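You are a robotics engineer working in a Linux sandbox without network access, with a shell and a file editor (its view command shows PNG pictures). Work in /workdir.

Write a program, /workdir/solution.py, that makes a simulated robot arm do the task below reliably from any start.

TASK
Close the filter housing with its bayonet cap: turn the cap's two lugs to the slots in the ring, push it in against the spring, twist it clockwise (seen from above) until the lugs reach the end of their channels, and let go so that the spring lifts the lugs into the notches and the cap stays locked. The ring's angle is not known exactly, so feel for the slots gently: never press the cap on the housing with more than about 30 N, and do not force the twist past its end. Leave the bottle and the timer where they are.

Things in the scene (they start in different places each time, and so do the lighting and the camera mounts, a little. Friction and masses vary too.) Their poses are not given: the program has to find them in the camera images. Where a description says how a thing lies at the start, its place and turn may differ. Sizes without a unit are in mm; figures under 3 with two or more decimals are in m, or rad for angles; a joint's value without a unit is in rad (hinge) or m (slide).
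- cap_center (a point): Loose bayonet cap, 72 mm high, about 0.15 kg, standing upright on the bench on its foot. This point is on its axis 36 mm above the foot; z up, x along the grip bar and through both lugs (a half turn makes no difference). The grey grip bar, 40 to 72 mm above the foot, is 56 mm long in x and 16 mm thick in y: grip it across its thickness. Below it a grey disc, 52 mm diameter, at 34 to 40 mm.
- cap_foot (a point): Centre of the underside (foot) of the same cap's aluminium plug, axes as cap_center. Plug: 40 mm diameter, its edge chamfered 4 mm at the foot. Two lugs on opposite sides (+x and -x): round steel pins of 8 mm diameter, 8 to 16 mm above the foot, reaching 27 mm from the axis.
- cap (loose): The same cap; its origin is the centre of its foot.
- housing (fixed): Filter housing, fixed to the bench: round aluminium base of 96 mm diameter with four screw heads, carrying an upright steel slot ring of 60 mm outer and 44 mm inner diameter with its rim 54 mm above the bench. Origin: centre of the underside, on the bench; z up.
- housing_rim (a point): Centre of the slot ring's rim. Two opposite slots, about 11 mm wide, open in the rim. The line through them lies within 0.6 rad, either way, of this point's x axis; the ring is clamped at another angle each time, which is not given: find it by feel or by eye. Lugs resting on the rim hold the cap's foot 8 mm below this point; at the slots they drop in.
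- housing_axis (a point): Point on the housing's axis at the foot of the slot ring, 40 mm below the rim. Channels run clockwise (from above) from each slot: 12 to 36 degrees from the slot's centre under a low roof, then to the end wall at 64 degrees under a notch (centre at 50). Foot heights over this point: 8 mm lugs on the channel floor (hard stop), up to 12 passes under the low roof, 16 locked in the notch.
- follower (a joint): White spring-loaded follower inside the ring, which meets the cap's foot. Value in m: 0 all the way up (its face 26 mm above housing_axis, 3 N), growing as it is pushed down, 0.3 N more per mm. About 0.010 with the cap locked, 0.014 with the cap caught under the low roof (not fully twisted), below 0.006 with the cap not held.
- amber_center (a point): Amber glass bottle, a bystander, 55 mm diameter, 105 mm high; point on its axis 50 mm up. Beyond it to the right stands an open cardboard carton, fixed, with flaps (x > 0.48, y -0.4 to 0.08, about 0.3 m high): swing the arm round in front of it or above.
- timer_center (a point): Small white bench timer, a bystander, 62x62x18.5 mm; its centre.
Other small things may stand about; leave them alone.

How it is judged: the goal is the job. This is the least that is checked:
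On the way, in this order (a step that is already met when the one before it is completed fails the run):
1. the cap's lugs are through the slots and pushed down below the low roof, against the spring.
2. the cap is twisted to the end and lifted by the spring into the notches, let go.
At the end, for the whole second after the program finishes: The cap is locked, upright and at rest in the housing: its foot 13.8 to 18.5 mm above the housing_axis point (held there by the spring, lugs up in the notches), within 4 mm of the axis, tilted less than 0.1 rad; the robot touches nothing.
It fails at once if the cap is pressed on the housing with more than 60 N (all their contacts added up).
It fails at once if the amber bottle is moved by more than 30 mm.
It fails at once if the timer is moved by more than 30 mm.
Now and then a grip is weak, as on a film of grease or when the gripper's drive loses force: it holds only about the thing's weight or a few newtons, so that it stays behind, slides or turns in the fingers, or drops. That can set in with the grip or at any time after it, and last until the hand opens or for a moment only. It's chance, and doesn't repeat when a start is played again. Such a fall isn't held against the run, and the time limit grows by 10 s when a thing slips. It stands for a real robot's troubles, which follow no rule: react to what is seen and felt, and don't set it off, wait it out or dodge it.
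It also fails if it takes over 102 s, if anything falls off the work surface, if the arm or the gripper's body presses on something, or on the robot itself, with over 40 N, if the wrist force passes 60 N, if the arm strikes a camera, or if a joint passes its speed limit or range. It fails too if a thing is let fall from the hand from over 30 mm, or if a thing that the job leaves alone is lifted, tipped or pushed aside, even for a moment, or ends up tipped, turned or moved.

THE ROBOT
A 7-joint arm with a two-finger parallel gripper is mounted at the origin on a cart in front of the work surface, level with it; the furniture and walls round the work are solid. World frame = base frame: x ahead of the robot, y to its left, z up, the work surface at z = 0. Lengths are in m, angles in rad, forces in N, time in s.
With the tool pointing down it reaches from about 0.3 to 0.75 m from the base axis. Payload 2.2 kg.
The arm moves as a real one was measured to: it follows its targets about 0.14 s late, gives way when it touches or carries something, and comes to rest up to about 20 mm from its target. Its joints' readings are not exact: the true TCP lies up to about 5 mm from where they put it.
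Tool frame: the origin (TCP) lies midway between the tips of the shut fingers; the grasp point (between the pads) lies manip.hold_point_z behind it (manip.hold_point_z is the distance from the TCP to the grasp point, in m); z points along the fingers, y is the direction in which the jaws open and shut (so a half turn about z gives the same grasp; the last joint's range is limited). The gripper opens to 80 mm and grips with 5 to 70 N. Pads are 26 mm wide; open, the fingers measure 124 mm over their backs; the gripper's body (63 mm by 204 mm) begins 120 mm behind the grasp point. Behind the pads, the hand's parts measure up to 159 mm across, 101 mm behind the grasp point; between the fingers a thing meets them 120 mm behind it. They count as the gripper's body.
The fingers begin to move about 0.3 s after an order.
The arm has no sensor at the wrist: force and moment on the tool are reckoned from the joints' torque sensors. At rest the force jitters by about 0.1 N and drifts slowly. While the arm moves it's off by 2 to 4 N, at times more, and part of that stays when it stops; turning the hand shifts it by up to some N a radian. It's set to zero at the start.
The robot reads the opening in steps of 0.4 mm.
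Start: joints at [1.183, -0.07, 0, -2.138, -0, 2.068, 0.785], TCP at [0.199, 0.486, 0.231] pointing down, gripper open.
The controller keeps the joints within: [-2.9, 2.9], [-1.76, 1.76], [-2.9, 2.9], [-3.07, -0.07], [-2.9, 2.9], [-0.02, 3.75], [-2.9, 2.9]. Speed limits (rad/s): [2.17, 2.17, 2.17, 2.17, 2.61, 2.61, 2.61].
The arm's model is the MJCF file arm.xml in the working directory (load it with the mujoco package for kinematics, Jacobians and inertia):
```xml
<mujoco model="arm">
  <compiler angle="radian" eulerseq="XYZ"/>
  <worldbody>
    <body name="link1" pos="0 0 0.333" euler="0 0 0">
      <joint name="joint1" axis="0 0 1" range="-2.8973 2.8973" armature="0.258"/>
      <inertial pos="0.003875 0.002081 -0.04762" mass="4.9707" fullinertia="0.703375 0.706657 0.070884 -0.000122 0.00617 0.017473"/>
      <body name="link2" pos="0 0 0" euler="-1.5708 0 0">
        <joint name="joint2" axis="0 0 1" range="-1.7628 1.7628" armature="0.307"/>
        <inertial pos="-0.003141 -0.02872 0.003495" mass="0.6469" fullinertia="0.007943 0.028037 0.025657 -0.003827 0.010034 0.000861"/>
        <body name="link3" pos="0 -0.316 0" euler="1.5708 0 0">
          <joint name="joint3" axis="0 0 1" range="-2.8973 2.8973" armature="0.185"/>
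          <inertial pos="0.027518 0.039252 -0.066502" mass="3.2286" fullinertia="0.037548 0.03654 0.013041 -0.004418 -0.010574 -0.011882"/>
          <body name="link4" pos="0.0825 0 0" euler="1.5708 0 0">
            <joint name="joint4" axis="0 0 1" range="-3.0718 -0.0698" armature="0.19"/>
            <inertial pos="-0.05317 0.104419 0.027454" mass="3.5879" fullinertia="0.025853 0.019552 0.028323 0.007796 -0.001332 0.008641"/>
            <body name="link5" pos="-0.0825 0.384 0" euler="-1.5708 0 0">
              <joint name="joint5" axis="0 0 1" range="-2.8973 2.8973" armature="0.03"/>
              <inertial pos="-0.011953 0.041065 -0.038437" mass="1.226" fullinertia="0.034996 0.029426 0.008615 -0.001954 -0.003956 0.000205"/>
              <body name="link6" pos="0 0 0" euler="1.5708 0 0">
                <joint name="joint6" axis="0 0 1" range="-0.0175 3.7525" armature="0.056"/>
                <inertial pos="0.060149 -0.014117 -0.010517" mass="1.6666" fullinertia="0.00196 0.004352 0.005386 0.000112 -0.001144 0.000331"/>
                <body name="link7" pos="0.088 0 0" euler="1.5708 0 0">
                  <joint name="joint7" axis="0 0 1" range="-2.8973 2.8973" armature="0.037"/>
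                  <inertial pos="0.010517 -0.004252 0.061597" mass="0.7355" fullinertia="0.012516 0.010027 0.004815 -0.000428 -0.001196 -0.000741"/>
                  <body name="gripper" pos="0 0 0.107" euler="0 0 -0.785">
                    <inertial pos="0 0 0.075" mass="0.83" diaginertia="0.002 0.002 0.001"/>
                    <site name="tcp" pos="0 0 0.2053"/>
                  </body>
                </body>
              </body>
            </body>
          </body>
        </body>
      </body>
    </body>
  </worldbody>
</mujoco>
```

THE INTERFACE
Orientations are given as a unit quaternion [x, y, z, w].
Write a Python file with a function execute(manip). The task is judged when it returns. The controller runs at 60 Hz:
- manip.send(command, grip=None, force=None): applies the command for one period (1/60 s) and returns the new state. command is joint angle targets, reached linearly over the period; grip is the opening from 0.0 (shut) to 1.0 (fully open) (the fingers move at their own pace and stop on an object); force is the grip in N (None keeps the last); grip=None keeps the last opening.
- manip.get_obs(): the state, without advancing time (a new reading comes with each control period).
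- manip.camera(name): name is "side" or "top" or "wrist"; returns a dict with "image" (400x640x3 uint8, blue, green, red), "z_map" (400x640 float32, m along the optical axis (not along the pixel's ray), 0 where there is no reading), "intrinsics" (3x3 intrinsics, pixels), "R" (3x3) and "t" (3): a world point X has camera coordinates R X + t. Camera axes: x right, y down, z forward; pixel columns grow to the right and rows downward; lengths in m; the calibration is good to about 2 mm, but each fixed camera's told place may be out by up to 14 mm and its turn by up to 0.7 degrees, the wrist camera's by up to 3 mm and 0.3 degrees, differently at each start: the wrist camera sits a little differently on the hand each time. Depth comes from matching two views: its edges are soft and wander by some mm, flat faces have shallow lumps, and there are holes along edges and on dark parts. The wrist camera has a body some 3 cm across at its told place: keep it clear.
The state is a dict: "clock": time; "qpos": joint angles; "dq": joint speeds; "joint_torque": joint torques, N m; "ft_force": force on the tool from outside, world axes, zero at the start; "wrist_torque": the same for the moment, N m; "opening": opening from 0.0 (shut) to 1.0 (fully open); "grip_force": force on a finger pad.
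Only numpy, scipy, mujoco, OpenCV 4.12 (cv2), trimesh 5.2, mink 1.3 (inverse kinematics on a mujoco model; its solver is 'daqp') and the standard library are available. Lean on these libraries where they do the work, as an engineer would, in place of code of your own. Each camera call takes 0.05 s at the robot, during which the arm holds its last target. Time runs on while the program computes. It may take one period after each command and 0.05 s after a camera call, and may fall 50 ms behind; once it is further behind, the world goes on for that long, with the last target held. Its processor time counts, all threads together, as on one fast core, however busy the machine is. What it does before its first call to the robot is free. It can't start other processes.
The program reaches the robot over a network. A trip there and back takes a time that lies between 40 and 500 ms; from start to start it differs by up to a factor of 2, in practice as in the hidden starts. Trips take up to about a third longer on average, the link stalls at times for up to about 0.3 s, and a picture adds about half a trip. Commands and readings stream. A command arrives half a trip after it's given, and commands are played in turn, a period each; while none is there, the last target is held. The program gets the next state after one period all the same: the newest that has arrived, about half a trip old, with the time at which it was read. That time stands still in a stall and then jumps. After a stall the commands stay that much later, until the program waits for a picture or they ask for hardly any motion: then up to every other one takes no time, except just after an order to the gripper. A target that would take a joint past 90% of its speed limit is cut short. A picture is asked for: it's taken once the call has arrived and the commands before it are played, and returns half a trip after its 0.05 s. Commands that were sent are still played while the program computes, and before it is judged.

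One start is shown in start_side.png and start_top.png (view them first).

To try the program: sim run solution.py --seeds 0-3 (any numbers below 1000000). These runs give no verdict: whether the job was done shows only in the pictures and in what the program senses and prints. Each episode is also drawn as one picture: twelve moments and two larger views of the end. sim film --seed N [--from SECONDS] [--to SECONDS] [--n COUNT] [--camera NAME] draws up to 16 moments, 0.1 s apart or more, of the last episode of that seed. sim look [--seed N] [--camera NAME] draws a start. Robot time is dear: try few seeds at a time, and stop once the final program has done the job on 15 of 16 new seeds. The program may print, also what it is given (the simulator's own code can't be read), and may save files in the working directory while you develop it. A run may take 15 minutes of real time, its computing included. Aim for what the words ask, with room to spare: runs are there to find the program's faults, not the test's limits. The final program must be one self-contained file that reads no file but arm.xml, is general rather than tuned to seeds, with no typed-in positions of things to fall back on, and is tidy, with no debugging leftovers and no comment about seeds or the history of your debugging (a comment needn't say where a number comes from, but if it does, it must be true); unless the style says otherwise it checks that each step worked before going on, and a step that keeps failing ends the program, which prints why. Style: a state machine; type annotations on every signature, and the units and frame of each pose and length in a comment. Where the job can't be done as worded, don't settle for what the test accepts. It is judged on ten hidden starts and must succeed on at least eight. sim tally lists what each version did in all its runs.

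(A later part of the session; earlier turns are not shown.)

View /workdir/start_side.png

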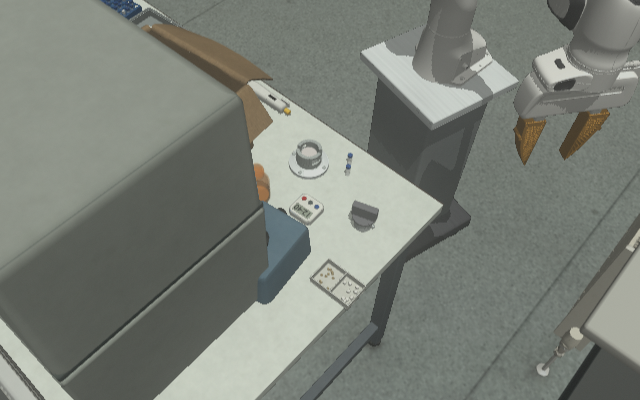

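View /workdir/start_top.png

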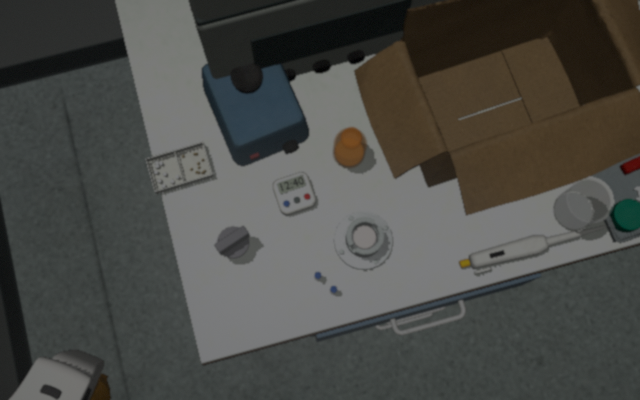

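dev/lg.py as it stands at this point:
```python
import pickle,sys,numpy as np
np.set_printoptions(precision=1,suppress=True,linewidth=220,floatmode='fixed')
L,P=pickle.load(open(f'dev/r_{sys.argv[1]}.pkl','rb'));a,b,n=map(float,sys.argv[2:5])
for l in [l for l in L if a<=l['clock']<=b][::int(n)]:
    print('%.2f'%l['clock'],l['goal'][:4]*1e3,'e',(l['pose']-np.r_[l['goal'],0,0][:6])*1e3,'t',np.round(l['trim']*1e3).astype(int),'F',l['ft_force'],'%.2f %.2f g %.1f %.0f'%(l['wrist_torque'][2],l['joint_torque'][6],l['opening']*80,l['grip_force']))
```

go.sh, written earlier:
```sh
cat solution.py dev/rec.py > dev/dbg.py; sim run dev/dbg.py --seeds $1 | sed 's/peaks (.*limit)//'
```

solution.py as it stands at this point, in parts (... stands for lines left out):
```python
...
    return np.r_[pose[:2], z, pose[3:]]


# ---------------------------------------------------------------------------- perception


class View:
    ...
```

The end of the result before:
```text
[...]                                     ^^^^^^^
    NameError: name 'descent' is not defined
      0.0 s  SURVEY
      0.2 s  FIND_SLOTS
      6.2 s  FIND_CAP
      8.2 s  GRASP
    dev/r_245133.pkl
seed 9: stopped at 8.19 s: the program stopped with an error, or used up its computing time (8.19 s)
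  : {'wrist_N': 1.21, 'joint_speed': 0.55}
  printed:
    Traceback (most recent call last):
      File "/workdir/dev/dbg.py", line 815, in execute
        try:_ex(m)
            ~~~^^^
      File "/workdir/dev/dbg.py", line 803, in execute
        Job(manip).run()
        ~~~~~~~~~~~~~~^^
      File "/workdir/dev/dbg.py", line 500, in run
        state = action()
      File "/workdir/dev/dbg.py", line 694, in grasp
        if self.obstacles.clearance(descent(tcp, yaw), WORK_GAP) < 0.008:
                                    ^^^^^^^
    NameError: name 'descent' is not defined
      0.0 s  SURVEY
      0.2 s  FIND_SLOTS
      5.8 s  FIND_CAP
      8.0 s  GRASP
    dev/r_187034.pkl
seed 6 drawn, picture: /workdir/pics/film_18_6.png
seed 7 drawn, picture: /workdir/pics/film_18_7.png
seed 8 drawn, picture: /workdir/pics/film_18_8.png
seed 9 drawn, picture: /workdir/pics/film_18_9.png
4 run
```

```bash
cd /workdir; cat > dev/ed.py <<'E'
s=open('solution.py').read()
def rep(a,b):
    global s
    assert s.count(a)==1,(s.count(a),a)
    s=s.replace(a,b)
def save():open('solution.py','w').write(s)
E
python - <<'E'
exec(open('dev/ed.py').read())
rep('''# ---------------------------------------------------------------------------- perception
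''','''def descent(point: Array, yaw: float) -> Array:
    """Hand poses on the way straight down to point (world, m) with a yaw (rad)."""
    return np.linspace(np.r_[point + 0.15 * UP, yaw], np.r_[point, yaw], 6)


# ---------------------------------------------------------------------------- perception
''');save()
E
sh dev/go.sh 6-7;  python dev/lg.py 163587 17 35 10
```

```text
seed 6: ran (43.98 s, 0.05 s of it while the program computed)
  : {'wrist_N': 8.96, 'joint_speed': 0.55}
  printed:
      0.0 s  SURVEY
      0.2 s  FIND_SLOTS
      6.2 s  FIND_CAP
      8.8 s  GRASP
          grip [  1.2  -1.4 -45.6] gap 13.6 F 50 [-0.4 -0.2 -0. ]
     13.8 s  LIFT
          grip [  0.9  -1.4 -45.7] gap 13.6 F 50 [-0.7  1.3 -4. ]
     15.0 s  CARRY
          grip [  1.3  -0.7 -45.2] gap 13.6 F 50 [-0.9  0.5 -3.8]
     21.1 s  FEEL
          grip [  1.1  -1.3 -45.7] gap 13.6 F 50 [-0.4 -1.4  2.7]
     23.3 s  PUSH
          grip [  1.1  -1.3 -45.7] gap 13.6 F 50 [ 0.1 -3.5  8. ]
     24.8 s  TWIST
          turn False 42.2 deg depth 30.1 clr 30 [ 0.1 -4.4  7.1]
          turn True 54.3 deg depth 30.5 clr 30 [-3.7 -6.4  7.6]
     37.2 s  LET_GO
     41.1 s  FIND_CAP
    The cap is locked: its foot is 23.6 mm below the rim, turned 54 degrees from the slots.
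    dev/r_163587.pkl
seed 7: ran (42.63 s, 0.05 s of it while the program computed)
  : {'wrist_N': 6.44, 'joint_speed': 0.52}
  printed:
      0.0 s  SURVEY
      0.2 s  FIND_SLOTS
      5.3 s  FIND_CAP
      7.3 s  GRASP
          grip [  1.1   0.7 -46.9] gap 13.6 F 50 [-0.   0.5 -0.2]
     13.0 s  LIFT
          grip [  1.1   0.7 -46.8] gap 13.6 F 50 [-1.8  1.6 -4.5]
     14.2 s  CARRY
          grip [  2.    0.2 -46.6] gap 13.6 F 50 [-3.8  2.1 -2.4]
     20.3 s  FEEL
          grip [  1.    0.6 -47.2] gap 13.6 F 50 [-0.8  1.7  4.8]
     22.5 s  PUSH
          grip [  1.3   0.6 -47.2] gap 13.6 F 50 [-0.7  0.6  7.9]
     24.0 s  TWIST
          turn False 42.4 deg depth 30.2 clr 30 [1.1 2.2 8.3]
          turn True 53.8 deg depth 30.2 clr 30 [0.3 1.7 8.3]
     36.0 s  LET_GO
     39.8 s  FIND_CAP
    The cap is locked: its foot is 23.5 mm below the rim, turned 53 degrees from the slots.
    dev/r_190814.pkl
seed 6 drawn, picture: /workdir/pics/film_20_6.png
seed 7 drawn, picture: /workdir/pics/film_20_7.png
2 run
17.00 [471.6 112.3 125.0  56.0] e [31.4 74.7 -3.3 39.2  8.3 -2.2] t [ 0  1  0  0 -1  1] F [ 1.8 -1.9 -2.0] 0.44 0.08 g 13.6 50
17.05 [465.4  90.9 125.0  44.2] e [33.2 82.0 -2.9 43.5  8.5 -2.1] t [ 0  1  0  0 -1  1] F [ 2.1 -0.7 -1.0] 0.37 -0.10 g 13.6 50
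17.33 [464.1  86.3 125.0  41.7] e [11.6 23.9 -1.3 11.5  6.9 -1.1] t [ 0  1  0  0 -1  1] F [ 1.8 -2.0 -1.9] 0.38 0.02 g 13.6 50
17.50 [464.1  86.3 124.9  41.7] e [ 4.3 11.8 -1.0  4.6  5.4 -0.7] t [ 0  1  0  0 -1  1] F [ 2.1 -1.1 -0.9] 0.47 0.07 g 13.6 50
17.67 [464.1  86.3 115.9  41.7] e [ 0.1  1.4  7.2 -1.3  5.4 -0.7] t [ 0  1  0  0 -1  1] F [ 0.9 -1.3 -2.0] 0.21 -0.20 g 13.6 50
17.83 [464.1  86.3 112.5  41.7] e [-0.5 -0.9  9.4 -2.9  3.9 -0.4] t [ 0  1  0  0 -1  1] F [ 1.5 -1.6 -1.4] 0.39 0.01 g 13.6 50
18.00 [464.1  86.3 112.5  41.7] e [-0.9 -1.0  3.6 -2.9  1.0 -0.0] t [ 0  1  0  0 -1  1] F [ 0.1 -2.4 -1.4] 0.27 -0.12 g 13.6 50
18.17 [464.1  86.3 112.5  41.7] e [-1.7 -1.1 -1.8 -3.0  4.1 -0.5] t [ 0  1  0  0 -1  1] F [ 0.2 -2.3 -0.3] 0.27 -0.17 g 13.6 50
18.33 [464.1  86.3 112.5  41.7] e [-1.7 -1.1 -2.8 -2.9  4.6 -0.5] t [ 0  1  0  0 -1  1] F [ 0.7 -1.9  0.9] 0.28 -0.10 g 13.6 50
18.50 [464.1  86.3 112.5  41.7] e [-1.6 -1.1 -2.8 -2.9  4.3 -0.5] t [ 0  2  1  1 -2  1] F [ 0.6 -1.9  0.8] 0.28 -0.02 g 13.6 50
18.67 [464.1  86.3 112.5  41.7] e [-1.6 -1.1 -2.8 -3.0  4.3 -0.5] t [ 1  2  1  1 -3  1] F [ 0.6 -1.9  0.7] 0.29 -0.14 g 13.6 50
18.83 [464.1  86.3 112.5  41.7] e [-0.9 -0.9 -2.2 -2.9  3.0 -0.3] t [ 1  2  2  2 -4  1] F [ 0.4 -2.6 -0.3] 0.31 -0.04 g 13.6 50
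19.00 [464.1  86.3 112.5  41.7] e [-0.0  0.6 -1.1 -0.0  1.8 -0.1] t [ 1  2  2  3 -4  1] F [ 0.2 -2.9 -0.8] 0.33 0.00 g 13.6 50
19.45 [464.1  86.3 112.2  41.7] e [0.3 2.4 0.3 3.5 0.4 0.1] t [ 1  2  3  2 -5  1] F [ 1.8 -2.3 -1.0] 0.50 0.16 g 13.6 50
19.62 [463.9  86.0 108.4  41.7] e [0.5 2.7 4.1 3.5 0.4 0.1] t [ 1  1  3  1 -5  1] F [ 1.8 -2.4 -1.2] 0.49 0.10 g 13.6 50
19.78 [463.7  85.6 104.4  41.7] e [ 0.6  2.4  7.7  2.2 -0.3  0.2] t [ 1  1  3  1 -5  1] F [ 1.8 -2.0  0.2] 0.46 0.11 g 13.6 50
19.94 [463.7  85.6 104.0  41.7] e [ 0.2  1.2  5.5 -0.2 -1.7  0.4] t [ 1  1  3  0 -5  1] F [ 1.3 -1.8  0.1] 0.38 -0.05 g 13.6 50
20.11 [463.7  85.6 104.0  41.7] e [-0.6  0.2  1.9 -1.4 -0.6  0.2] t [ 1  1  3  0 -5  1] F [ 1.2 -1.0 -0.5] 0.28 -0.18 g 13.6 50
20.15 [463.7  85.6 104.0  41.7] e [-0.7  0.1  1.3 -1.5 -0.2  0.2] t [ 1  1  3  0 -5  1] F [ 1.4 -0.6  0.0] 0.27 -0.16 g 13.6 50
20.45 [463.7  85.6 104.0  41.7] e [-0.7  0.0  0.9 -1.6 -0.1  0.1] t [ 1  1  3  1 -5  1] F [ 1.2 -1.0  0.5] 0.29 -0.08 g 13.6 50
20.62 [463.7  85.6 104.0  41.7] e [-0.6  0.0  0.9 -1.6 -0.2  0.1] t [ 1  1  2  1 -5  1] F [ 1.1 -1.2  0.5] 0.27 -0.11 g 13.6 50
20.77 [463.7  85.6 104.0  41.7] e [-0.6  0.0  0.9 -1.5 -0.4  0.2] t [ 1  1  2  1 -5  1] F [ 1.2 -1.1  0.4] 0.28 -0.12 g 13.6 50
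20.93 [463.7  85.6 104.0  41.7] e [-0.5  0.0  0.9 -1.2 -0.7  0.2] t [ 1  1  2  2 -5  1] F [ 1.0 -1.2  0.1] 0.29 -0.18 g 13.6 50
21.10 [463.7  85.6 104.0  41.7] e [-0.4  0.1  0.9 -0.8 -0.8  0.2] t [ 2  1  2  2 -4  1] F [ 1.1 -1.5  0.1] 0.32 -0.02 g 13.6 50
21.27 [463.7  85.6 103.4  41.7] e [-0.3  0.1  1.3 -0.5 -0.7  0.2] t [ 2  1  2  2 -4  1] F [ 1.2 -1.6  0.2] 0.33 -0.16 g 13.6 50
21.44 [463.7  85.6 102.0  41.7] e [-0.2  0.1  2.4 -0.3 -0.6  0.2] t [ 2  1  2  2 -4  1] F [ 1.1 -2.0  0.4] 0.35 0.02 g 13.6 50
21.61 [463.7  85.6  99.7  41.7] e [-0.0  0.1  4.1 -0.3 -0.7  0.2] t [ 2  1  2  2 -4  1] F [ 1.2 -1.8  0.4] 0.35 0.01 g 13.6 50
21.78 [463.7  85.6  96.8  41.7] e [ 0.2  0.2  5.5 -0.2 -0.9  0.2] t [ 2  0  2  2 -4  1] F [ 1.1 -2.4  0.5] 0.41 -0.00 g 13.6 50
21.95 [463.7  85.6  93.5  41.7] e [ 0.3  0.2  6.3 -0.2 -0.8  0.2] t [ 2  0  2  2 -4  1] F [ 1.0 -1.8 -0.1] 0.31 -0.06 g 13.6 50
22.12 [463.7  85.6  90.3  41.7] e [ 0.5  0.2  6.6 -0.2 -1.5  0.3] t [ 2  0  2  2 -4  1] F [ 0.5 -1.2  0.6] 0.12 -0.25 g 13.6 50
22.28 [463.7  85.6  87.3  41.7] e [ 0.8  0.1  6.6 -0.3 -1.9  0.4] t [ 2  0  2  2 -4  1] F [ 0.5 -2.0  0.4] 0.24 -0.15 g 13.6 50
22.45 [463.7  85.6  84.8  41.7] e [ 0.9  0.1  5.9 -0.3 -1.7  0.3] t [ 1  0  2  2 -4  1] F [ 0.3 -2.5 -0.2] 0.27 -0.09 g 13.6 50
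22.61 [463.7  85.6  83.2  41.7] e [ 0.8 -0.2  4.9 -0.8 -1.3  0.3] t [ 1  0  2  2 -4  1] F [ 0.2 -2.1 -1.3] 0.18 -0.15 g 13.6 50
22.77 [463.7  85.6  82.5  41.7] e [ 0.9 -0.3  4.1 -0.9 -1.5  0.3] t [ 1  0  2  2 -4  1] F [-0.2 -1.6  1.2] 0.18 -0.20 g 13.6 50
22.95 [463.7  85.6  82.5  41.7] e [ 1.1 -0.2  4.2 -0.9 -2.1  0.4] t [ 1  0  2  2 -4  1] F [-0.4 -1.7  1.4] 0.18 -0.21 g 13.6 50
23.12 [463.7  85.6  82.5  41.7] e [ 1.0 -0.3  3.6 -0.9 -2.4  0.4] t [ 1  0  2  2 -4  1] F [ 0.5 -2.0  1.6] 0.25 -0.03 g 13.6 50
23.54 [463.7  85.6  82.5  41.7] e [ 1.1 -0.3  2.6 -0.9 -2.3  0.4] t [ 1  0  2  2 -4  1] F [ 0.4 -3.3  2.7] 0.33 -0.02 g 13.6 50
23.71 [463.7  85.7  80.4  41.5] e [ 1.0 -0.4  4.7 -0.7 -2.3  0.4] t [ 1  0  1  2 -3  1] F [ 0.3 -3.3  2.8] 0.34 0.06 g 13.6 50
23.88 [463.8  85.8  78.3  41.4] e [ 0.9 -0.5  6.2 -0.6 -2.3  0.4] t [ 1  1  0  2 -2  1] F [ 0.8 -3.4  2.3] 0.39 0.41 g 13.6 50
24.05 [463.8  85.9  76.2  41.2] e [ 0.9 -0.6  5.6 -0.4 -2.2  0.4] t [ 1  1  0  2 -2  0] F [ 1.8 -4.1  4.4] 0.52 0.83 g 13.6 50
24.22 [463.9  86.0  74.1  41.1] e [ 0.8 -0.7  4.3 -0.3 -1.1  0.2] t [ 1  1  0  2 -1  0] F [ 1.2 -3.9  5.2] 0.36 0.68 g 13.6 50
24.38 [463.9  86.1  72.1  40.9] e [ 0.8 -0.8  3.7 -0.1  0.0  0.1] t [ 1  1  0  2 -1  0] F [ 2.4 -4.9  5.9] 0.63 0.91 g 13.6 50
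24.52 [464.0  86.2  70.2  40.8] e [ 0.7 -0.9  3.6  0.0  0.7 -0.0] t [ 1  1  0  2 -1  0] F [ 2.0 -5.2  6.4] 0.57 0.80 g 13.6 50
24.72 [464.0  86.2  70.2  40.8] e [ 0.7 -1.0  0.7  0.0  1.0 -0.1] t [ 1  1  0  2 -2  0] F [ 1.2 -5.2  7.7] 0.44 0.67 g 13.6 50
25.16 [464.0  86.2  70.1  25.8] e [ 0.7 -0.9 -0.7 15.0  0.9 -0.1] t [ 1  1  0  0 -2  0] F [ 1.2 -5.1  8.6] 0.41 0.69 g 13.6 50
25.34 [464.0  86.3  70.1  -9.4] e [ 0.7 -1.0 -0.7 49.4  0.9 -0.1] t [ 1  1  0  0 -2  0] F [ 1.3 -4.6  8.5] 0.45 0.91 g 13.6 50
25.50 [464.0  86.3  70.1 -34.5] e [ 0.5 -0.7 -0.8 48.4  1.1 -0.1] t [ 1  1  1  0 -2  0] F [ 1.2 -3.7  8.0] 0.45 0.86 g 13.6 50
25.68 [464.1  86.3  70.1 -56.8] e [ 0.4 -0.6 -0.8 47.6  1.1 -0.2] t [ 1  1  1  0 -3  0] F [ 2.3 -2.9  7.4] 0.50 0.89 g 13.6 50
25.84 [464.1  86.3  70.1 -82.4] e [ 0.3 -0.6 -0.8 47.6  1.1 -0.2] t [ 1  1  1  0 -3  1] F [ 2.7 -3.7  7.8] 0.57 0.97 g 13.6 50
26.00 [ 464.1   86.4   70.1 -104.8] e [ 0.3 -0.6 -0.8 47.6  1.1 -0.3] t [ 1  1  1  0 -3  1] F [ 1.8 -4.5  7.5] 0.52 0.89 g 13.6 50
26.18 [ 464.2   86.4   70.1 -128.4] e [ 0.3 -0.7 -0.7 44.6  0.9 -0.4] t [ 1  1  1  0 -3  1] F [ 2.0 -3.6  7.0] 0.48 0.81 g 13.6 50
26.32 [ 464.2   86.4   70.1 -145.4] e [ 0.3 -0.7 -0.7 48.6  0.9 -0.4] t [ 1  1  1  0 -4  1] F [ 1.6 -4.3  7.5] 0.51 0.88 g 13.6 50
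26.49 [ 464.2   86.4   70.1 -168.9] e [ 0.3 -0.7 -0.7 47.7  0.8 -0.4] t [ 1  1  2  0 -4  1] F [ 1.6 -4.1  7.4] 0.52 0.81 g 13.6 50
26.68 [ 464.3   86.4   70.1 -190.8] e [ 0.3 -0.7 -0.6 47.7  0.7 -0.4] t [ 1  1  2  0 -4  1] F [ 1.7 -3.7  7.7] 0.51 0.92 g 13.6 50
26.84 [ 464.3   86.4   70.1 -211.6] e [ 0.3 -0.7 -0.6 45.5  0.6 -0.4] t [ 1  1  2  0 -4  1] F [ 1.4 -3.4  8.1] 0.43 0.82 g 13.6 50
27.01 [ 464.3   86.5   70.1 -235.5] e [ 0.3 -0.6 -0.5 47.9  0.4 -0.4] t [ 1  1  2  0 -4  1] F [ 1.6 -4.3  7.5] 0.56 0.93 g 13.6 50
27.18 [ 464.4   86.5   70.1 -257.4] e [ 0.3 -0.6 -0.4 47.7  0.2 -0.5] t [ 1  1  2  0 -4  1] F [ 1.9 -5.1  7.6] 0.71 1.11 g 13.6 50
27.34 [ 464.4   86.5   70.1 -279.8] e [ 0.3 -0.6 -0.4 47.8  0.1 -0.5] t [ 0  1  2  0 -4  1] F [ 1.7 -4.7  8.6] 0.62 1.11 g 13.6 50
27.51 [ 464.4   86.5   70.1 -302.1] e [ 0.3 -0.6 -0.3 47.7 -0.1 -0.5] t [ 0  1  2  0 -4  2] F [ 2.1 -4.4  7.3] 0.66 1.07 g 13.6 50
27.67 [ 464.5   86.5   70.1 -323.3] e [ 0.2 -0.6 -0.3 48.1 -0.2 -0.5] t [ 0  1  2  0 -4  2] F [ 1.7 -4.5  7.6] 0.62 1.06 g 13.6 50
27.82 [ 464.5   86.5   70.1 -344.0] e [ 0.2 -0.6 -0.2 47.7 -0.2 -0.4] t [ 0  1  2  0 -4  2] F [ 0.3 -4.3  7.3] 0.44 0.86 g 13.6 50
28.00 [ 464.5   86.5   70.1 -367.2] e [ 0.2 -0.6 -0.2 47.9 -0.3 -0.4] t [ 0  1  3  0 -4  2] F [ 1.1 -4.8  6.9] 0.60 0.88 g 13.6 50
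28.15 [ 464.6   86.6   70.1 -386.8] e [ 0.2 -0.6 -0.2 47.8 -0.4 -0.4] t [ 0  1  3  0 -4  2] F [ 1.1 -5.5  7.8] 0.71 1.13 g 13.6 50
28.34 [ 464.6   86.6   70.1 -411.2] e [ 0.2 -0.6 -0.2 46.8 -0.4 -0.3] t [ 0  2  3  0 -4  2] F [ 1.8 -4.0  7.4] 0.53 0.95 g 13.6 50
28.51 [ 464.6   86.6   70.1 -432.2] e [ 0.1 -0.6 -0.2 47.9 -0.4 -0.3] t [ 0  2  3  0 -4  2] F [ 2.2 -4.6  6.0] 0.65 1.08 g 13.6 50
28.68 [ 464.7   86.6   70.1 -455.8] e [ 0.1 -0.6 -0.1 47.7 -0.4 -0.3] t [ 0  2  3  0 -4  2] F [ 1.8 -6.1  5.7] 0.77 1.11 g 13.6 50
28.82 [ 464.7   86.6   70.1 -476.2] e [ 0.1 -0.6  0.0 49.0 -0.1 -0.5] t [ 0  2  3  0 -4  2] F [ 1.5 -6.6  6.5] 0.88 1.20 g 13.6 50
29.01 [ 464.7   86.6   70.1 -500.0] e [ 0.1 -0.6  0.1 47.7  0.1 -0.7] t [ 0  2  3  0 -4  2] F [ 1.1 -6.2  6.3] 0.83 1.18 g 13.6 50
29.16 [ 464.8   86.6   70.1 -520.2] e [ 0.1 -0.6  0.2 48.9  0.1 -0.7] t [ 0  2  3  0 -4  3] F [ 0.3 -6.4  6.0] 0.82 1.24 g 13.6 50
29.31 [ 464.8   86.6   70.1 -541.2] e [ 0.1 -0.6  0.2 48.9  0.0 -0.7] t [ 0  2  3  0 -4  3] F [ 0.2 -5.8  6.5] 0.72 1.04 g 13.6 50
29.50 [ 464.9   86.6   70.1 -563.9] e [ 0.0 -0.6  0.2 47.6  0.0 -0.7] t [ 0  2  3  0 -4  3] F [ 0.8 -5.8  6.7] 0.75 1.16 g 13.6 50
29.67 [ 464.9   86.6   70.1 -585.9] e [-0.0 -0.6  0.2 47.6  0.0 -0.7] t [ 0  2  3  0 -4  3] F [ 1.4 -5.3  6.2] 0.71 1.14 g 13.6 50
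29.85 [ 464.9   86.6   70.1 -609.3] e [-0.0 -0.6  0.2 46.5 -0.0 -0.7] t [ 0  2  2  0 -4  3] F [ 1.2 -6.4  7.7] 0.81 1.21 g 13.6 50
30.01 [ 465.0   86.6   70.1 -631.6] e [-0.1 -0.6  0.2 47.7 -0.0 -0.7] t [ 0  2  2  0 -4  3] F [ 0.9 -5.3  7.9] 0.58 1.00 g 13.6 50
30.18 [ 465.0   86.6   70.1 -655.5] e [-0.1 -0.6  0.2 48.9 -0.1 -0.6] t [ 0  2  2  0 -4  4] F [ 0.8 -6.0  7.8] 0.67 1.06 g 13.6 50
30.34 [ 465.0   86.6   70.1 -676.4] e [-0.1 -0.6  0.2 47.8 -0.1 -0.6] t [ 0  2  2  0 -4  4] F [ 1.1 -7.2  6.6] 0.88 1.20 g 13.6 50
30.49 [ 465.1   86.6   70.1 -695.4] e [-0.1 -0.6  0.2 46.7 -0.2 -0.5] t [ 0  2  2  0 -4  4] F [ 1.0 -6.2  7.5] 0.73 1.09 g 13.6 50
30.68 [ 465.1   86.6   70.1 -721.3] e [-0.1 -0.6  0.2 47.8 -0.3 -0.5] t [ 0  2  2  0 -4  4] F [ 0.9 -6.4  6.9] 0.81 1.11 g 13.6 50
30.82 [ 465.1   86.6   70.1 -741.5] e [-0.2 -0.6  0.2 48.8 -0.3 -0.5] t [ 0  2  2  0 -4  4] F [ 1.1 -5.6  7.0] 0.71 1.10 g 13.6 50
31.00 [ 465.2   86.6   70.1 -745.2] e [-0.2 -0.6  0.2 28.4 -0.3 -0.5] t [ 0  2  2  0 -4  4] F [ 0.3 -5.5  7.8] 0.66 1.08 g 13.6 50
31.18 [ 465.2   86.6   70.1 -747.4] e [-0.2 -0.6  0.2 13.2 -0.3 -0.4] t [ 0  2  2  0 -4  4] F [-0.2 -6.1  7.3] 0.67 1.01 g 13.6 50
31.34 [ 465.2   86.6   70.1 -754.9] e [-0.2 -0.6  0.2 16.0 -0.3 -0.4] t [ 0  2  2  0 -3  4] F [-0.4 -6.4  7.5] 0.71 1.08 g 13.6 50
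31.51 [ 465.2   86.6   70.1 -761.4] e [-0.2 -0.6  0.2 15.2 -0.3 -0.4] t [ 0  2  2  0 -3  4] F [-0.8 -6.8  7.2] 0.75 1.10 g 13.6 50
31.68 [ 465.2   86.6   70.1 -765.9] e [-0.2 -0.6  0.2 15.0 -0.3 -0.4] t [ 0  2  2  0 -3  5] F [-0.8 -6.9  6.6] 0.76 1.04 g 13.6 50
31.83 [ 465.2   86.6   70.1 -773.4] e [-0.2 -0.6  0.2 15.7 -0.3 -0.4] t [ 0  2  2  0 -3  5] F [-1.2 -7.2  6.4] 0.79 1.21 g 13.6 50
32.01 [ 465.2   86.6   70.1 -779.1] e [-0.2 -0.6  0.2 15.3 -0.3 -0.4] t [ 0  2  2  0 -3  5] F [-1.0 -6.9  6.4] 0.71 1.02 g 13.6 50
32.16 [ 465.2   86.6   70.1 -784.5] e [-0.2 -0.6  0.2 15.4 -0.3 -0.4] t [ 0  2  2  0 -3  5] F [-1.2 -7.1  6.8] 0.75 1.21 g 13.6 50
32.33 [ 465.2   86.6   70.1 -791.2] e [-0.3 -0.6  0.2 15.4 -0.3 -0.4] t [ 0  3  2  0 -3  5] F [-1.2 -7.2  7.2] 0.75 1.17 g 13.6 50
32.51 [ 465.2   86.6   70.1 -796.1] e [-0.3 -0.6  0.2 14.2 -0.3 -0.4] t [ 0  3  2  0 -3  5] F [-1.0 -6.9  7.4] 0.71 1.15 g 13.6 50
32.67 [ 465.3   86.6   70.1 -803.6] e [-0.3 -0.6  0.2 15.7 -0.3 -0.4] t [ 0  3  2  0 -3  5] F [-0.9 -7.1  7.4] 0.74 1.14 g 13.6 50
32.83 [ 465.3   86.6   70.1 -809.5] e [-0.3 -0.6  0.2 15.4 -0.3 -0.4] t [ 0  3  2  0 -3  5] F [-0.4 -6.4  7.7] 0.65 1.08 g 13.6 50
33.01 [ 465.3   86.6   70.1 -816.2] e [-0.3 -0.6  0.2 15.3 -0.3 -0.4] t [ 1  3  2  0 -3  5] F [-0.2 -6.7  6.9] 0.69 1.04 g 13.6 50
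33.16 [ 465.3   86.6   70.1 -822.2] e [-0.3 -0.6  0.2 15.7 -0.3 -0.4] t [ 1  3  2  0 -3  5] F [-0.1 -6.6  6.6] 0.66 1.11 g 13.6 50
33.35 [ 465.3   86.6   70.1 -829.1] e [-0.3 -0.6  0.2 15.3 -0.3 -0.4] t [ 1  3  2  0 -3  6] F [ 0.1 -7.0  7.1] 0.75 1.10 g 13.6 50
33.50 [ 465.3   86.6   70.1 -834.7] e [-0.3 -0.6  0.2 15.3 -0.3 -0.4] t [ 1  3  2  0 -2  6] F [ 0.4 -7.2  7.6] 0.79 1.22 g 13.6 50
33.67 [ 465.3   86.6   70.1 -841.4] e [-0.3 -0.6  0.2 15.5 -0.4 -0.4] t [ 1  3  2  0 -2  6] F [-0.1 -7.4  7.6] 0.83 1.27 g 13.6 50
33.83 [ 465.3   86.6   70.1 -847.4] e [-0.3 -0.6  0.1 15.3 -0.4 -0.4] t [ 1  3  1  0 -2  6] F [-0.3 -7.8  8.5] 0.91 1.31 g 13.6 50
34.01 [ 465.3   86.6   70.1 -854.0] e [-0.3 -0.6  0.1 15.4 -0.4 -0.3] t [ 1  3  1  0 -2  6] F [ 0.3 -7.4  8.8] 0.85 1.22 g 13.6 50
34.17 [ 465.3   86.6   70.1 -859.7] e [-0.3 -0.6  0.1 15.5 -0.4 -0.3] t [ 1  3  1  0 -2  6] F [ 1.0 -7.5  8.4] 0.89 1.29 g 13.6 50
34.34 [ 465.4   86.6   70.1 -866.5] e [-0.3 -0.6  0.1 15.4 -0.4 -0.3] t [ 1  3  1  0 -2  6] F [ 1.2 -7.0  8.1] 0.85 1.20 g 13.6 50
34.51 [ 465.4   86.6   70.1 -872.1] e [-0.4 -0.6  0.0 15.3 -0.4 -0.4] t [ 1  3  1  0 -2  6] F [ 1.5 -7.0  8.2] 0.83 1.25 g 13.6 50
34.67 [ 465.4   86.6   70.1 -878.6] e [-0.4 -0.6  0.0 15.5 -0.4 -0.4] t [ 1  3  1  0 -2  6] F [ 0.7 -6.9  7.9] 0.76 1.28 g 13.6 50
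34.84 [ 465.4   86.6   70.1 -884.2] e [-0.4 -0.6  0.0 15.4 -0.3 -0.4] t [ 1  3  1  0 -2  6] F [-0.6 -7.3  7.6] 0.81 1.21 g 13.6 50
35.00 [ 465.4   86.6   70.1 -889.4] e [-0.4 -0.6 -0.0 15.5 -0.3 -0.5] t [ 1  3  1  0 -2  6] F [-1.0 -7.9  7.5] 0.89 1.28 g 13.6 50
```

View /workdir/pics/film_20_6.png

```bash
cd /workdir; python dev/lg.py 163587 35 42 12; echo;  python dev/lg.py 190814 20 40 30
```

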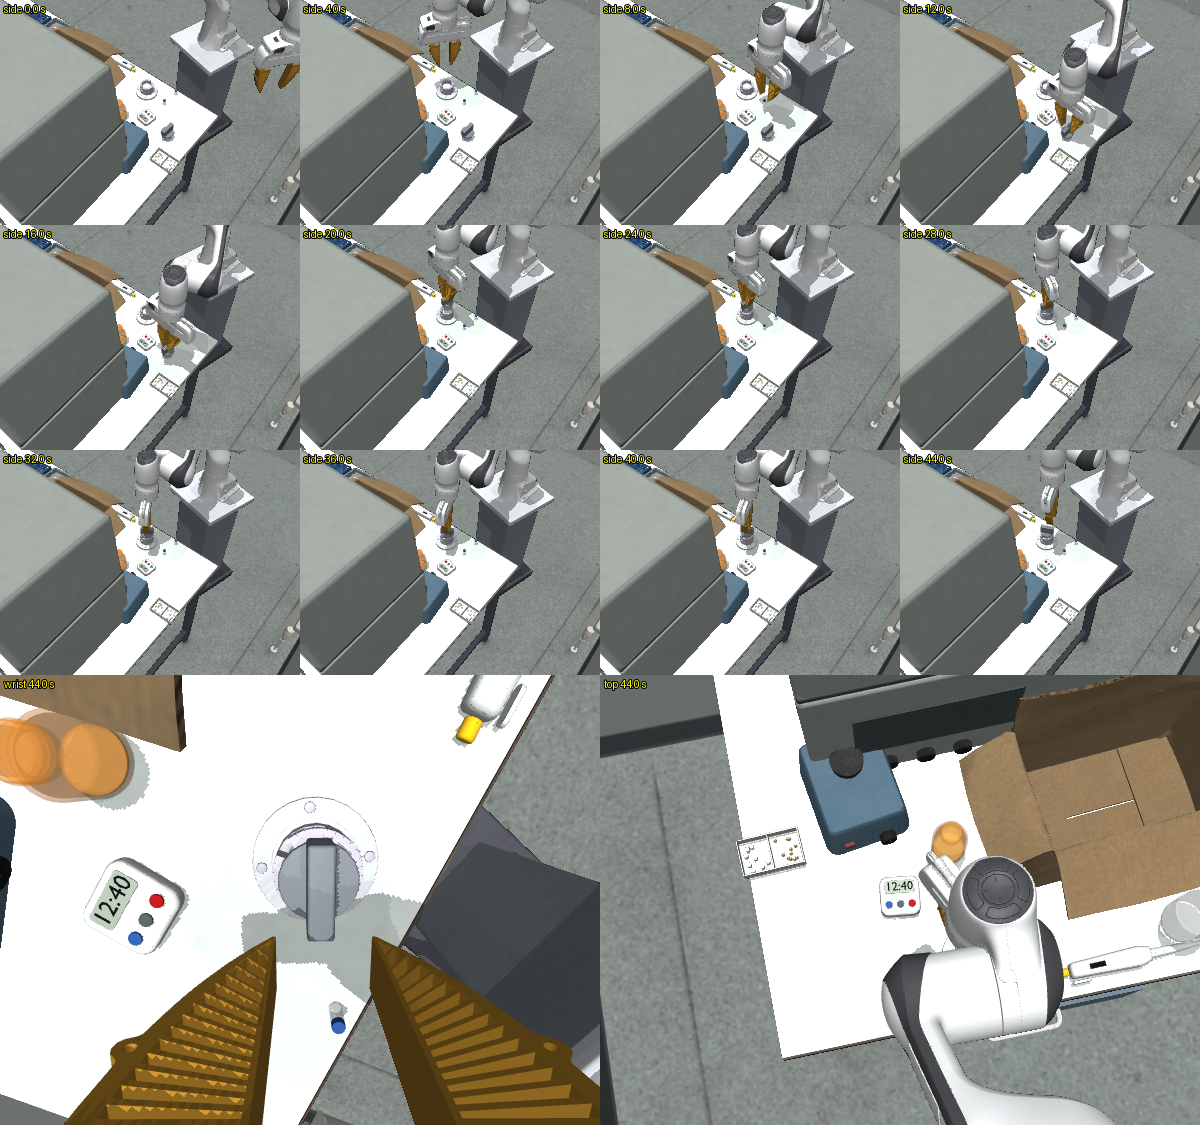

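```text
35.00 [ 465.4   86.6   70.1 -889.4] e [-0.4 -0.6 -0.0 15.5 -0.3 -0.5] t [ 1  3  1  0 -2  6] F [-1.0 -7.9  7.5] 0.89 1.28 g 13.6 50
35.17 [ 465.4   86.6   70.1 -894.9] e [-0.4 -0.6 -0.1 15.5 -0.3 -0.5] t [ 1  3  1  0 -2  7] F [-1.5 -7.6  7.8] 0.85 1.16 g 13.6 50
35.40 [ 465.4   86.6   70.1 -901.8] e [-0.5 -0.7 -0.1 15.8 -0.2 -0.7] t [ 1  3  1  0 -2  7] F [-1.9 -7.2  7.5] 0.76 1.17 g 13.6 50
35.61 [ 465.4   86.6   70.1 -907.1] e [-0.5 -0.7 -0.2 15.6 -0.2 -0.8] t [ 1  3  1  0 -1  7] F [-1.9 -7.5  7.3] 0.84 1.15 g 13.6 50
35.81 [ 465.4   86.6   70.1 -911.2] e [-0.5 -0.7 -0.2 15.7 -0.2 -0.8] t [ 1  3  2  0 -1  7] F [-2.2 -7.9  7.7] 0.93 1.35 g 13.6 50
36.01 [ 465.4   86.6   70.1 -914.5] e [-0.5 -0.7 -0.2 15.8 -0.2 -0.8] t [ 1  4  2  0 -1  7] F [-2.3 -7.5  7.6] 0.89 1.19 g 13.6 50
36.22 [ 465.4   86.6   70.1 -917.0] e [-0.5 -0.7 -0.2 15.8 -0.2 -0.7] t [ 1  4  2  0 -1  8] F [-2.5 -7.5  7.9] 0.91 1.19 g 13.6 50
36.40 [ 465.4   86.6   70.1 -918.7] e [-0.5 -0.7 -0.2 15.9 -0.2 -0.8] t [ 1  4  2  0 -1  8] F [-2.6 -7.7  7.6] 0.96 1.30 g 13.6 50
36.61 [ 465.4   86.6   70.1 -918.7] e [-0.5 -0.7 -0.2 14.8 -0.2 -0.7] t [ 1  4  2  0 -1  8] F [-2.7 -7.8  7.7] 0.99 1.38 g 13.6 50
36.78 [ 465.4   86.6   70.1 -920.1] e [-0.5 -0.7 -0.2 16.0 -0.2 -0.7] t [ 1  4  2  0 -1  8] F [-2.6 -7.7  7.7] 1.00 1.45 g 13.6 50
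36.99 [ 465.4   86.6   70.1 -920.8] e [-0.5 -0.7 -0.2 15.9 -0.2 -0.7] t [ 1  4  2  0 -1  8] F [-2.6 -7.9  7.7] 1.01 1.42 g 13.6 50
37.21 [ 465.4   86.6   70.1 -921.2] e [-0.5 -0.7 -0.2 16.0 -0.2 -0.7] t [ 1  4  2  0 -1  9] F [-2.7 -7.8  7.6] 1.01 1.44 g 13.6 50
37.41 [ 465.4   86.6   71.2 -885.2] e [ -0.5  -0.7  -1.2 -20.4  -0.2  -0.7] t [ 1  4  2  0 -1  9] F [-2.6 -8.1  7.5] 1.07 1.50 g 13.6 50
37.60 [ 465.4   86.6   72.7 -885.2] e [ -0.6  -0.8  -2.8 -10.4   0.1  -1.2] t [ 1  4  2  0 -1  9] F [-0.7 -7.1  6.3] 0.84 0.45 g 13.6 50
37.81 [ 465.4   86.6   74.3 -885.2] e [-0.6 -0.7 -3.9 -2.6  0.3 -1.6] t [ 1  4  2  0 -1  9] F [-0.7 -7.4  4.8] 0.86 0.50 g 13.6 50
37.98 [ 465.4   86.6   75.8 -885.2] e [-0.5 -0.7 -3.6 -2.4  0.4 -1.8] t [ 1  4  2  0 -1  9] F [-0.2 -7.3  4.3] 0.90 0.56 g 13.6 50
38.21 [ 465.4   86.6   76.4 -885.2] e [-0.5 -0.7 -0.9 -2.4 -0.1 -0.9] t [ 1  4  2  0 -1  9] F [-0.8 -6.9  1.4] 0.89 0.63 g 13.6 50
38.38 [ 465.4   86.6   76.4 -885.2] e [-0.5 -0.7  0.7 -2.4 -0.3 -0.5] t [ 1  4  2  0 -1  9] F [ 0.9 -7.3 -2.8] 0.97 0.60 g 13.6 50
39.46 [ 464.9   85.9   77.1 -887.6] e [ 0.0 -0.1  0.0  0.3 -0.6 -0.6] t [ 2  1  2  2 -4  1] F [ 0.2 -5.0 -3.4] 0.93 0.91 g 13.6 50
39.66 [ 464.9   85.9   77.1 -887.6] e [ 0.0 -0.1  0.0  0.3 -0.6 -0.7] t [ 2  1  2  2 -4  1] F [ 0.1 -5.1 -3.4] 0.92 0.92 g 13.6 50
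39.86 [ 464.9   85.9   77.1 -887.6] e [ 0.0 -0.1  0.0  0.3 -0.6 -0.7] t [ 2  1  2  2 -4  1] F [ 0.1 -5.1 -3.4] 0.93 0.95 g 13.6 50
40.06 [ 464.9   85.9   77.1 -887.6] e [ 0.1 -0.1  0.0  0.3 -0.7 -0.6] t [ 2  1  2  2 -4  1] F [-0.6 -4.8 -1.1] 0.86 0.83 g 28.6 0
40.25 [ 464.9   85.9   77.1 -887.6] e [ 0.1 -0.1  0.0  0.3 -0.7 -0.6] t [ 2  1  2  2 -4  1] F [-0.6 -4.6 -1.0] 0.83 0.86 g 43.3 0
40.44 [ 464.9   85.9   80.0 -887.6] e [ 0.1 -0.1 -2.8  0.4 -0.7 -0.6] t [ 2  1  2  2 -4  1] F [-0.7 -4.5 -1.0] 0.80 0.83 g 44.0 0
40.63 [ 464.9   85.9   95.5 -887.6] e [  0.4  -0.1 -17.7   0.3  -0.7  -0.5] t [ 2  1  2  2 -4  1] F [-0.7 -4.3 -1.3] 0.76 0.64 g 44.0 0
40.85 [ 464.9   85.9  114.0 -887.6] e [  2.0   0.2 -26.8   0.3   0.5  -2.7] t [ 2  1  2  2 -4  1] F [-1.2 -3.9 -2.5] 0.72 0.48 g 44.0 0
41.05 [ 464.9   85.9  122.1 -887.6] e [  2.9   0.4 -20.0   0.3  -0.7  -0.6] t [ 2  1  2  2 -4  1] F [ 0.5 -4.6 -1.8] 0.83 0.53 g 44.0 0
41.24 [ 464.5   86.4  125.7 -887.6] e [ 2.8 -0.2 -9.3  0.2 -0.7 -0.5] t [ 2  1  2  2 -4  1] F [ 0.7 -5.4 -0.6] 0.99 0.64 g 44.0 0
41.48 [ 456.7   95.4  138.1 -887.6] e [ 10.1  -9.3 -11.3   0.2  -2.3   2.3] t [ 2  1  2  2 -4  1] F [-0.5 -4.6 -0.7] 0.82 0.57 g 44.0 0
41.67 [ 452.4  100.5  145.0 -887.6] e [ 11.9 -11.5 -15.3   2.9  -0.6  -0.7] t [ 2  1  2  2 -4  1] F [ 0.8 -6.0 -0.7] 1.01 1.43 g 44.0 0
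41.88 [ 452.4  100.5  145.0 -887.6] e [ 5.5 -1.3 -4.6  4.5  0.6 -3.1] t [ 2  1  2  2 -4  1] F [ 0.1 -5.0 -0.9] 0.97 1.31 g 44.0 0

20.00 [ 377.5  314.0  103.9 2701.7] e [ 0.3  0.3  1.0  1.4  0.7 -0.5] t [ 1  2  2  1  2 -3] F [-2.4 -0.1 -2.3] -0.04 0.35 g 13.6 50
20.50 [ 377.5  314.0  103.4 2701.7] e [-0.3  0.5  1.1  2.5  0.6 -0.2] t [ 1  1  2  0  2 -3] F [-1.6  0.1 -1.8] -0.03 0.28 g 13.6 50
21.01 [ 377.5  314.0   96.7 2701.7] e [-0.3  0.4  5.3  2.5  0.7 -0.5] t [ 1  1  2  0  2 -3] F [-2.4  0.9 -0.5] -0.10 0.04 g 13.6 50
21.51 [ 377.5  314.0   87.2 2701.7] e [-0.4  0.5  6.4  0.8 -0.4 -1.1] t [ 1  1  2  0  2 -3] F [-3.0  1.7 -0.2] -0.10 -0.25 g 13.6 50
22.00 [ 377.5  314.0   82.4 2701.7] e [-0.1  0.8  4.0  0.8 -0.2 -1.4] t [ 1  1  2  0  2 -2] F [-2.8  1.7  2.0] -0.10 -0.18 g 13.6 50
22.72 [ 377.5  314.0   82.4 2701.7] e [-0.1  0.7  2.7  0.8 -0.1 -1.7] t [ 1  1  2  0  2 -2] F [-2.4  2.3  2.7] -0.09 -0.13 g 13.6 50
23.23 [ 377.1  314.4   76.3 2702.0] e [ 0.2  0.3  4.9  0.4 -0.1 -1.7] t [ 1  1  0  0  2 -1] F [-2.3  2.0  3.5] -0.08 0.15 g 13.6 50
23.73 [ 376.8  314.8   70.3 2702.4] e [ 0.5 -0.1  3.1  0.4 -0.8  0.1] t [ 1  1  0  0  2 -1] F [-0.9  0.6  5.3] -0.07 0.22 g 13.6 50
24.52 [ 377.1  314.6   70.3 2652.2] e [ 0.1  0.1 -0.9 48.7 -0.6  0.8] t [ 1  1  1  0  3 -1] F [-3.1  0.4  5.8] -0.04 0.37 g 13.6 50
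25.02 [ 377.1  314.5   70.3 2573.4] e [ 0.1  0.2 -0.9 47.5 -0.5  0.9] t [ 1  1  1  0  3 -2] F [-1.7 -0.2  8.2] 0.03 0.36 g 13.6 50
25.49 [ 377.0  314.4   70.3 2498.4] e [ 0.1  0.3 -0.9 50.0 -0.2  1.1] t [ 1  1  2  0  3 -2] F [-1.9  0.7  9.3] -0.04 0.35 g 13.6 50
26.02 [ 377.0  314.3   70.3 2421.3] e [ 0.2  0.3 -0.8 47.5  0.0  1.1] t [ 1  1  3  0  3 -3] F [-3.3  2.1  6.9] -0.05 0.34 g 13.6 50
26.49 [ 377.0  314.2   70.3 2349.9] e [ 0.2  0.5 -0.4 48.7  0.1  1.0] t [ 1  1  3  0  3 -4] F [-2.3  2.5  6.8] -0.05 0.31 g 13.6 50
27.00 [ 376.9  314.1   70.3 2276.1] e [ 0.2  0.6 -0.1 47.7  0.2  0.7] t [ 1  1  3  0  3 -5] F [-1.7  1.6  6.4] -0.02 0.35 g 13.6 50
27.49 [ 376.9  314.0   70.3 2202.1] e [ 0.2  0.6  0.0 48.7  0.4  0.5] t [ 1  1  3  0  3 -5] F [-1.5  1.2  5.7] 0.01 0.37 g 13.6 50
28.01 [ 376.8  313.9   70.3 2127.3] e [ 0.2  0.7  0.1 48.9  0.4  0.3] t [ 1  1  3  0  3 -5] F [-0.9  0.9  6.5] 0.04 0.44 g 13.6 50
28.52 [ 376.8  313.8   70.3 2057.7] e [ 0.3  0.7  0.1 47.6  0.4 -0.0] t [ 1  0  3  0  2 -5] F [-1.3  1.8  7.1] -0.03 0.32 g 13.6 50
29.01 [ 376.7  313.7   70.3 1989.3] e [ 0.3  0.7  0.1 48.7  0.5 -0.1] t [ 1  0  3  0  2 -5] F [-1.6  2.0  5.9] -0.00 0.35 g 13.6 50
29.52 [ 376.6  313.6   70.3 1919.0] e [ 0.3  0.7  0.1 47.6  0.5 -0.2] t [ 1  0  3  0  2 -5] F [-0.4  2.4  6.0] -0.04 0.38 g 13.6 50
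30.02 [ 376.6  313.6   70.3 1907.9] e [ 0.3  0.7  0.1 15.1  0.4 -0.4] t [ 1  0  3  0  1 -5] F [-1.9  1.7  6.1] 0.04 0.52 g 13.6 50
30.52 [ 376.6  313.6   70.3 1887.7] e [ 0.3  0.7  0.1 15.6  0.4 -0.5] t [ 1  0  3  0  1 -5] F [-2.0  2.4  6.6] 0.01 0.40 g 13.6 50
31.02 [ 376.6  313.6   70.3 1869.8] e [ 0.3  0.7  0.1 15.4  0.4 -0.5] t [ 1  0  3  0  1 -4] F [-1.8  2.4  6.2] -0.00 0.41 g 13.6 50
31.52 [ 376.6  313.6   70.3 1852.6] e [ 0.3  0.7  0.1 15.2  0.4 -0.5] t [ 1  0  3  0  0 -4] F [-1.1  2.0  6.1] 0.03 0.41 g 13.6 50
32.02 [ 376.5  313.6   70.3 1835.5] e [ 0.3  0.7  0.1 15.4  0.4 -0.5] t [ 0 -1  3  0  0 -4] F [-1.3  2.1  6.9] 0.04 0.38 g 13.6 50
32.51 [ 376.5  313.5   70.3 1818.5] e [ 0.4  0.7  0.1 15.7  0.3 -0.5] t [ 0 -1  3  0  0 -3] F [-1.4  2.8  6.8] -0.01 0.34 g 13.6 50
33.02 [ 376.5  313.5   70.3 1801.4] e [ 0.4  0.7  0.1 15.5  0.3 -0.6] t [ 0 -1  3  0  0 -3] F [-0.7  2.8  6.3] -0.02 0.34 g 13.6 50
33.52 [ 376.5  313.5   70.3 1785.7] e [ 0.3  0.7  0.1 15.6  0.3 -0.5] t [ 0 -1  3  0 -1 -3] F [-0.3  2.5  6.6] 0.00 0.47 g 13.6 50
34.02 [ 376.5  313.5   70.3 1771.6] e [ 0.1  0.6  0.1 15.5  0.0 -0.2] t [ 0 -1  3  0 -1 -2] F [-0.3  2.0  6.7] 0.05 0.45 g 13.6 50
34.52 [ 376.5  313.5   70.3 1758.7] e [-0.0  0.5  0.1 15.7 -0.1  0.1] t [ 0 -1  3  0 -1 -2] F [-0.5  2.3  6.6] 0.10 0.48 g 13.6 50
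35.01 [ 376.4  313.5   70.3 1751.4] e [-0.0  0.5  0.1 15.8 -0.1  0.1] t [ 0 -1  3  0 -1 -2] F [-1.2  2.3  6.1] 0.21 0.63 g 13.6 50
35.52 [ 376.4  313.5   70.3 1747.6] e [-0.0  0.5  0.1 15.9 -0.1  0.1] t [ 0 -1  2  0  0 -2] F [-1.1  1.8  6.3] 0.30 0.69 g 13.6 50
36.02 [ 376.5  313.5   70.3 1782.1] e [ -0.1   0.5   0.1 -20.1  -0.1   0.1] t [ 0 -2  2  0  0 -2] F [-1.2  1.8  6.1] 0.31 0.77 g 13.6 50
36.52 [ 376.5  313.5   74.0 1782.1] e [-0.1  0.5 -2.0 -1.2 -0.5 -0.6] t [ 0 -2  2  0  0 -2] F [-1.4  2.4  4.8] 0.03 -0.37 g 13.6 50
37.02 [ 376.5  313.5   76.6 1782.1] e [-0.1  0.6  0.3 -0.7 -1.4 -2.4] t [ 0 -2  2  0  0 -2] F [-1.9  3.0 -1.8] 0.09 -0.31 g 13.6 50
38.38 [ 376.4  314.1   76.8 1781.4] e [0.1 0.3 0.1 1.7 0.9 0.3] t [ 1  1  2  0  2 -3] F [-0.8  0.4 -4.0] 0.03 0.20 g 13.6 50
38.88 [ 376.4  314.1   76.8 1781.4] e [0.1 0.3 0.1 1.7 0.9 0.3] t [ 1  1  2  0  2 -3] F [-0.8  0.2 -1.4] 0.01 0.13 g 33.3 0
39.38 [ 376.4  314.1   90.5 1781.4] e [  0.4   0.5 -12.9   1.7   0.6  -0.2] t [ 1  1  2  0  2 -3] F [-1.0  0.1 -1.7] 0.03 0.12 g 44.0 0
39.88 [ 376.4  314.1  122.6 1781.4] e [  2.2   2.0 -10.1   1.6   0.7  -0.3] t [ 1  1  2  0  2 -3] F [-2.1  1.3 -0.5] 0.01 -0.22 g 44.0 0
```

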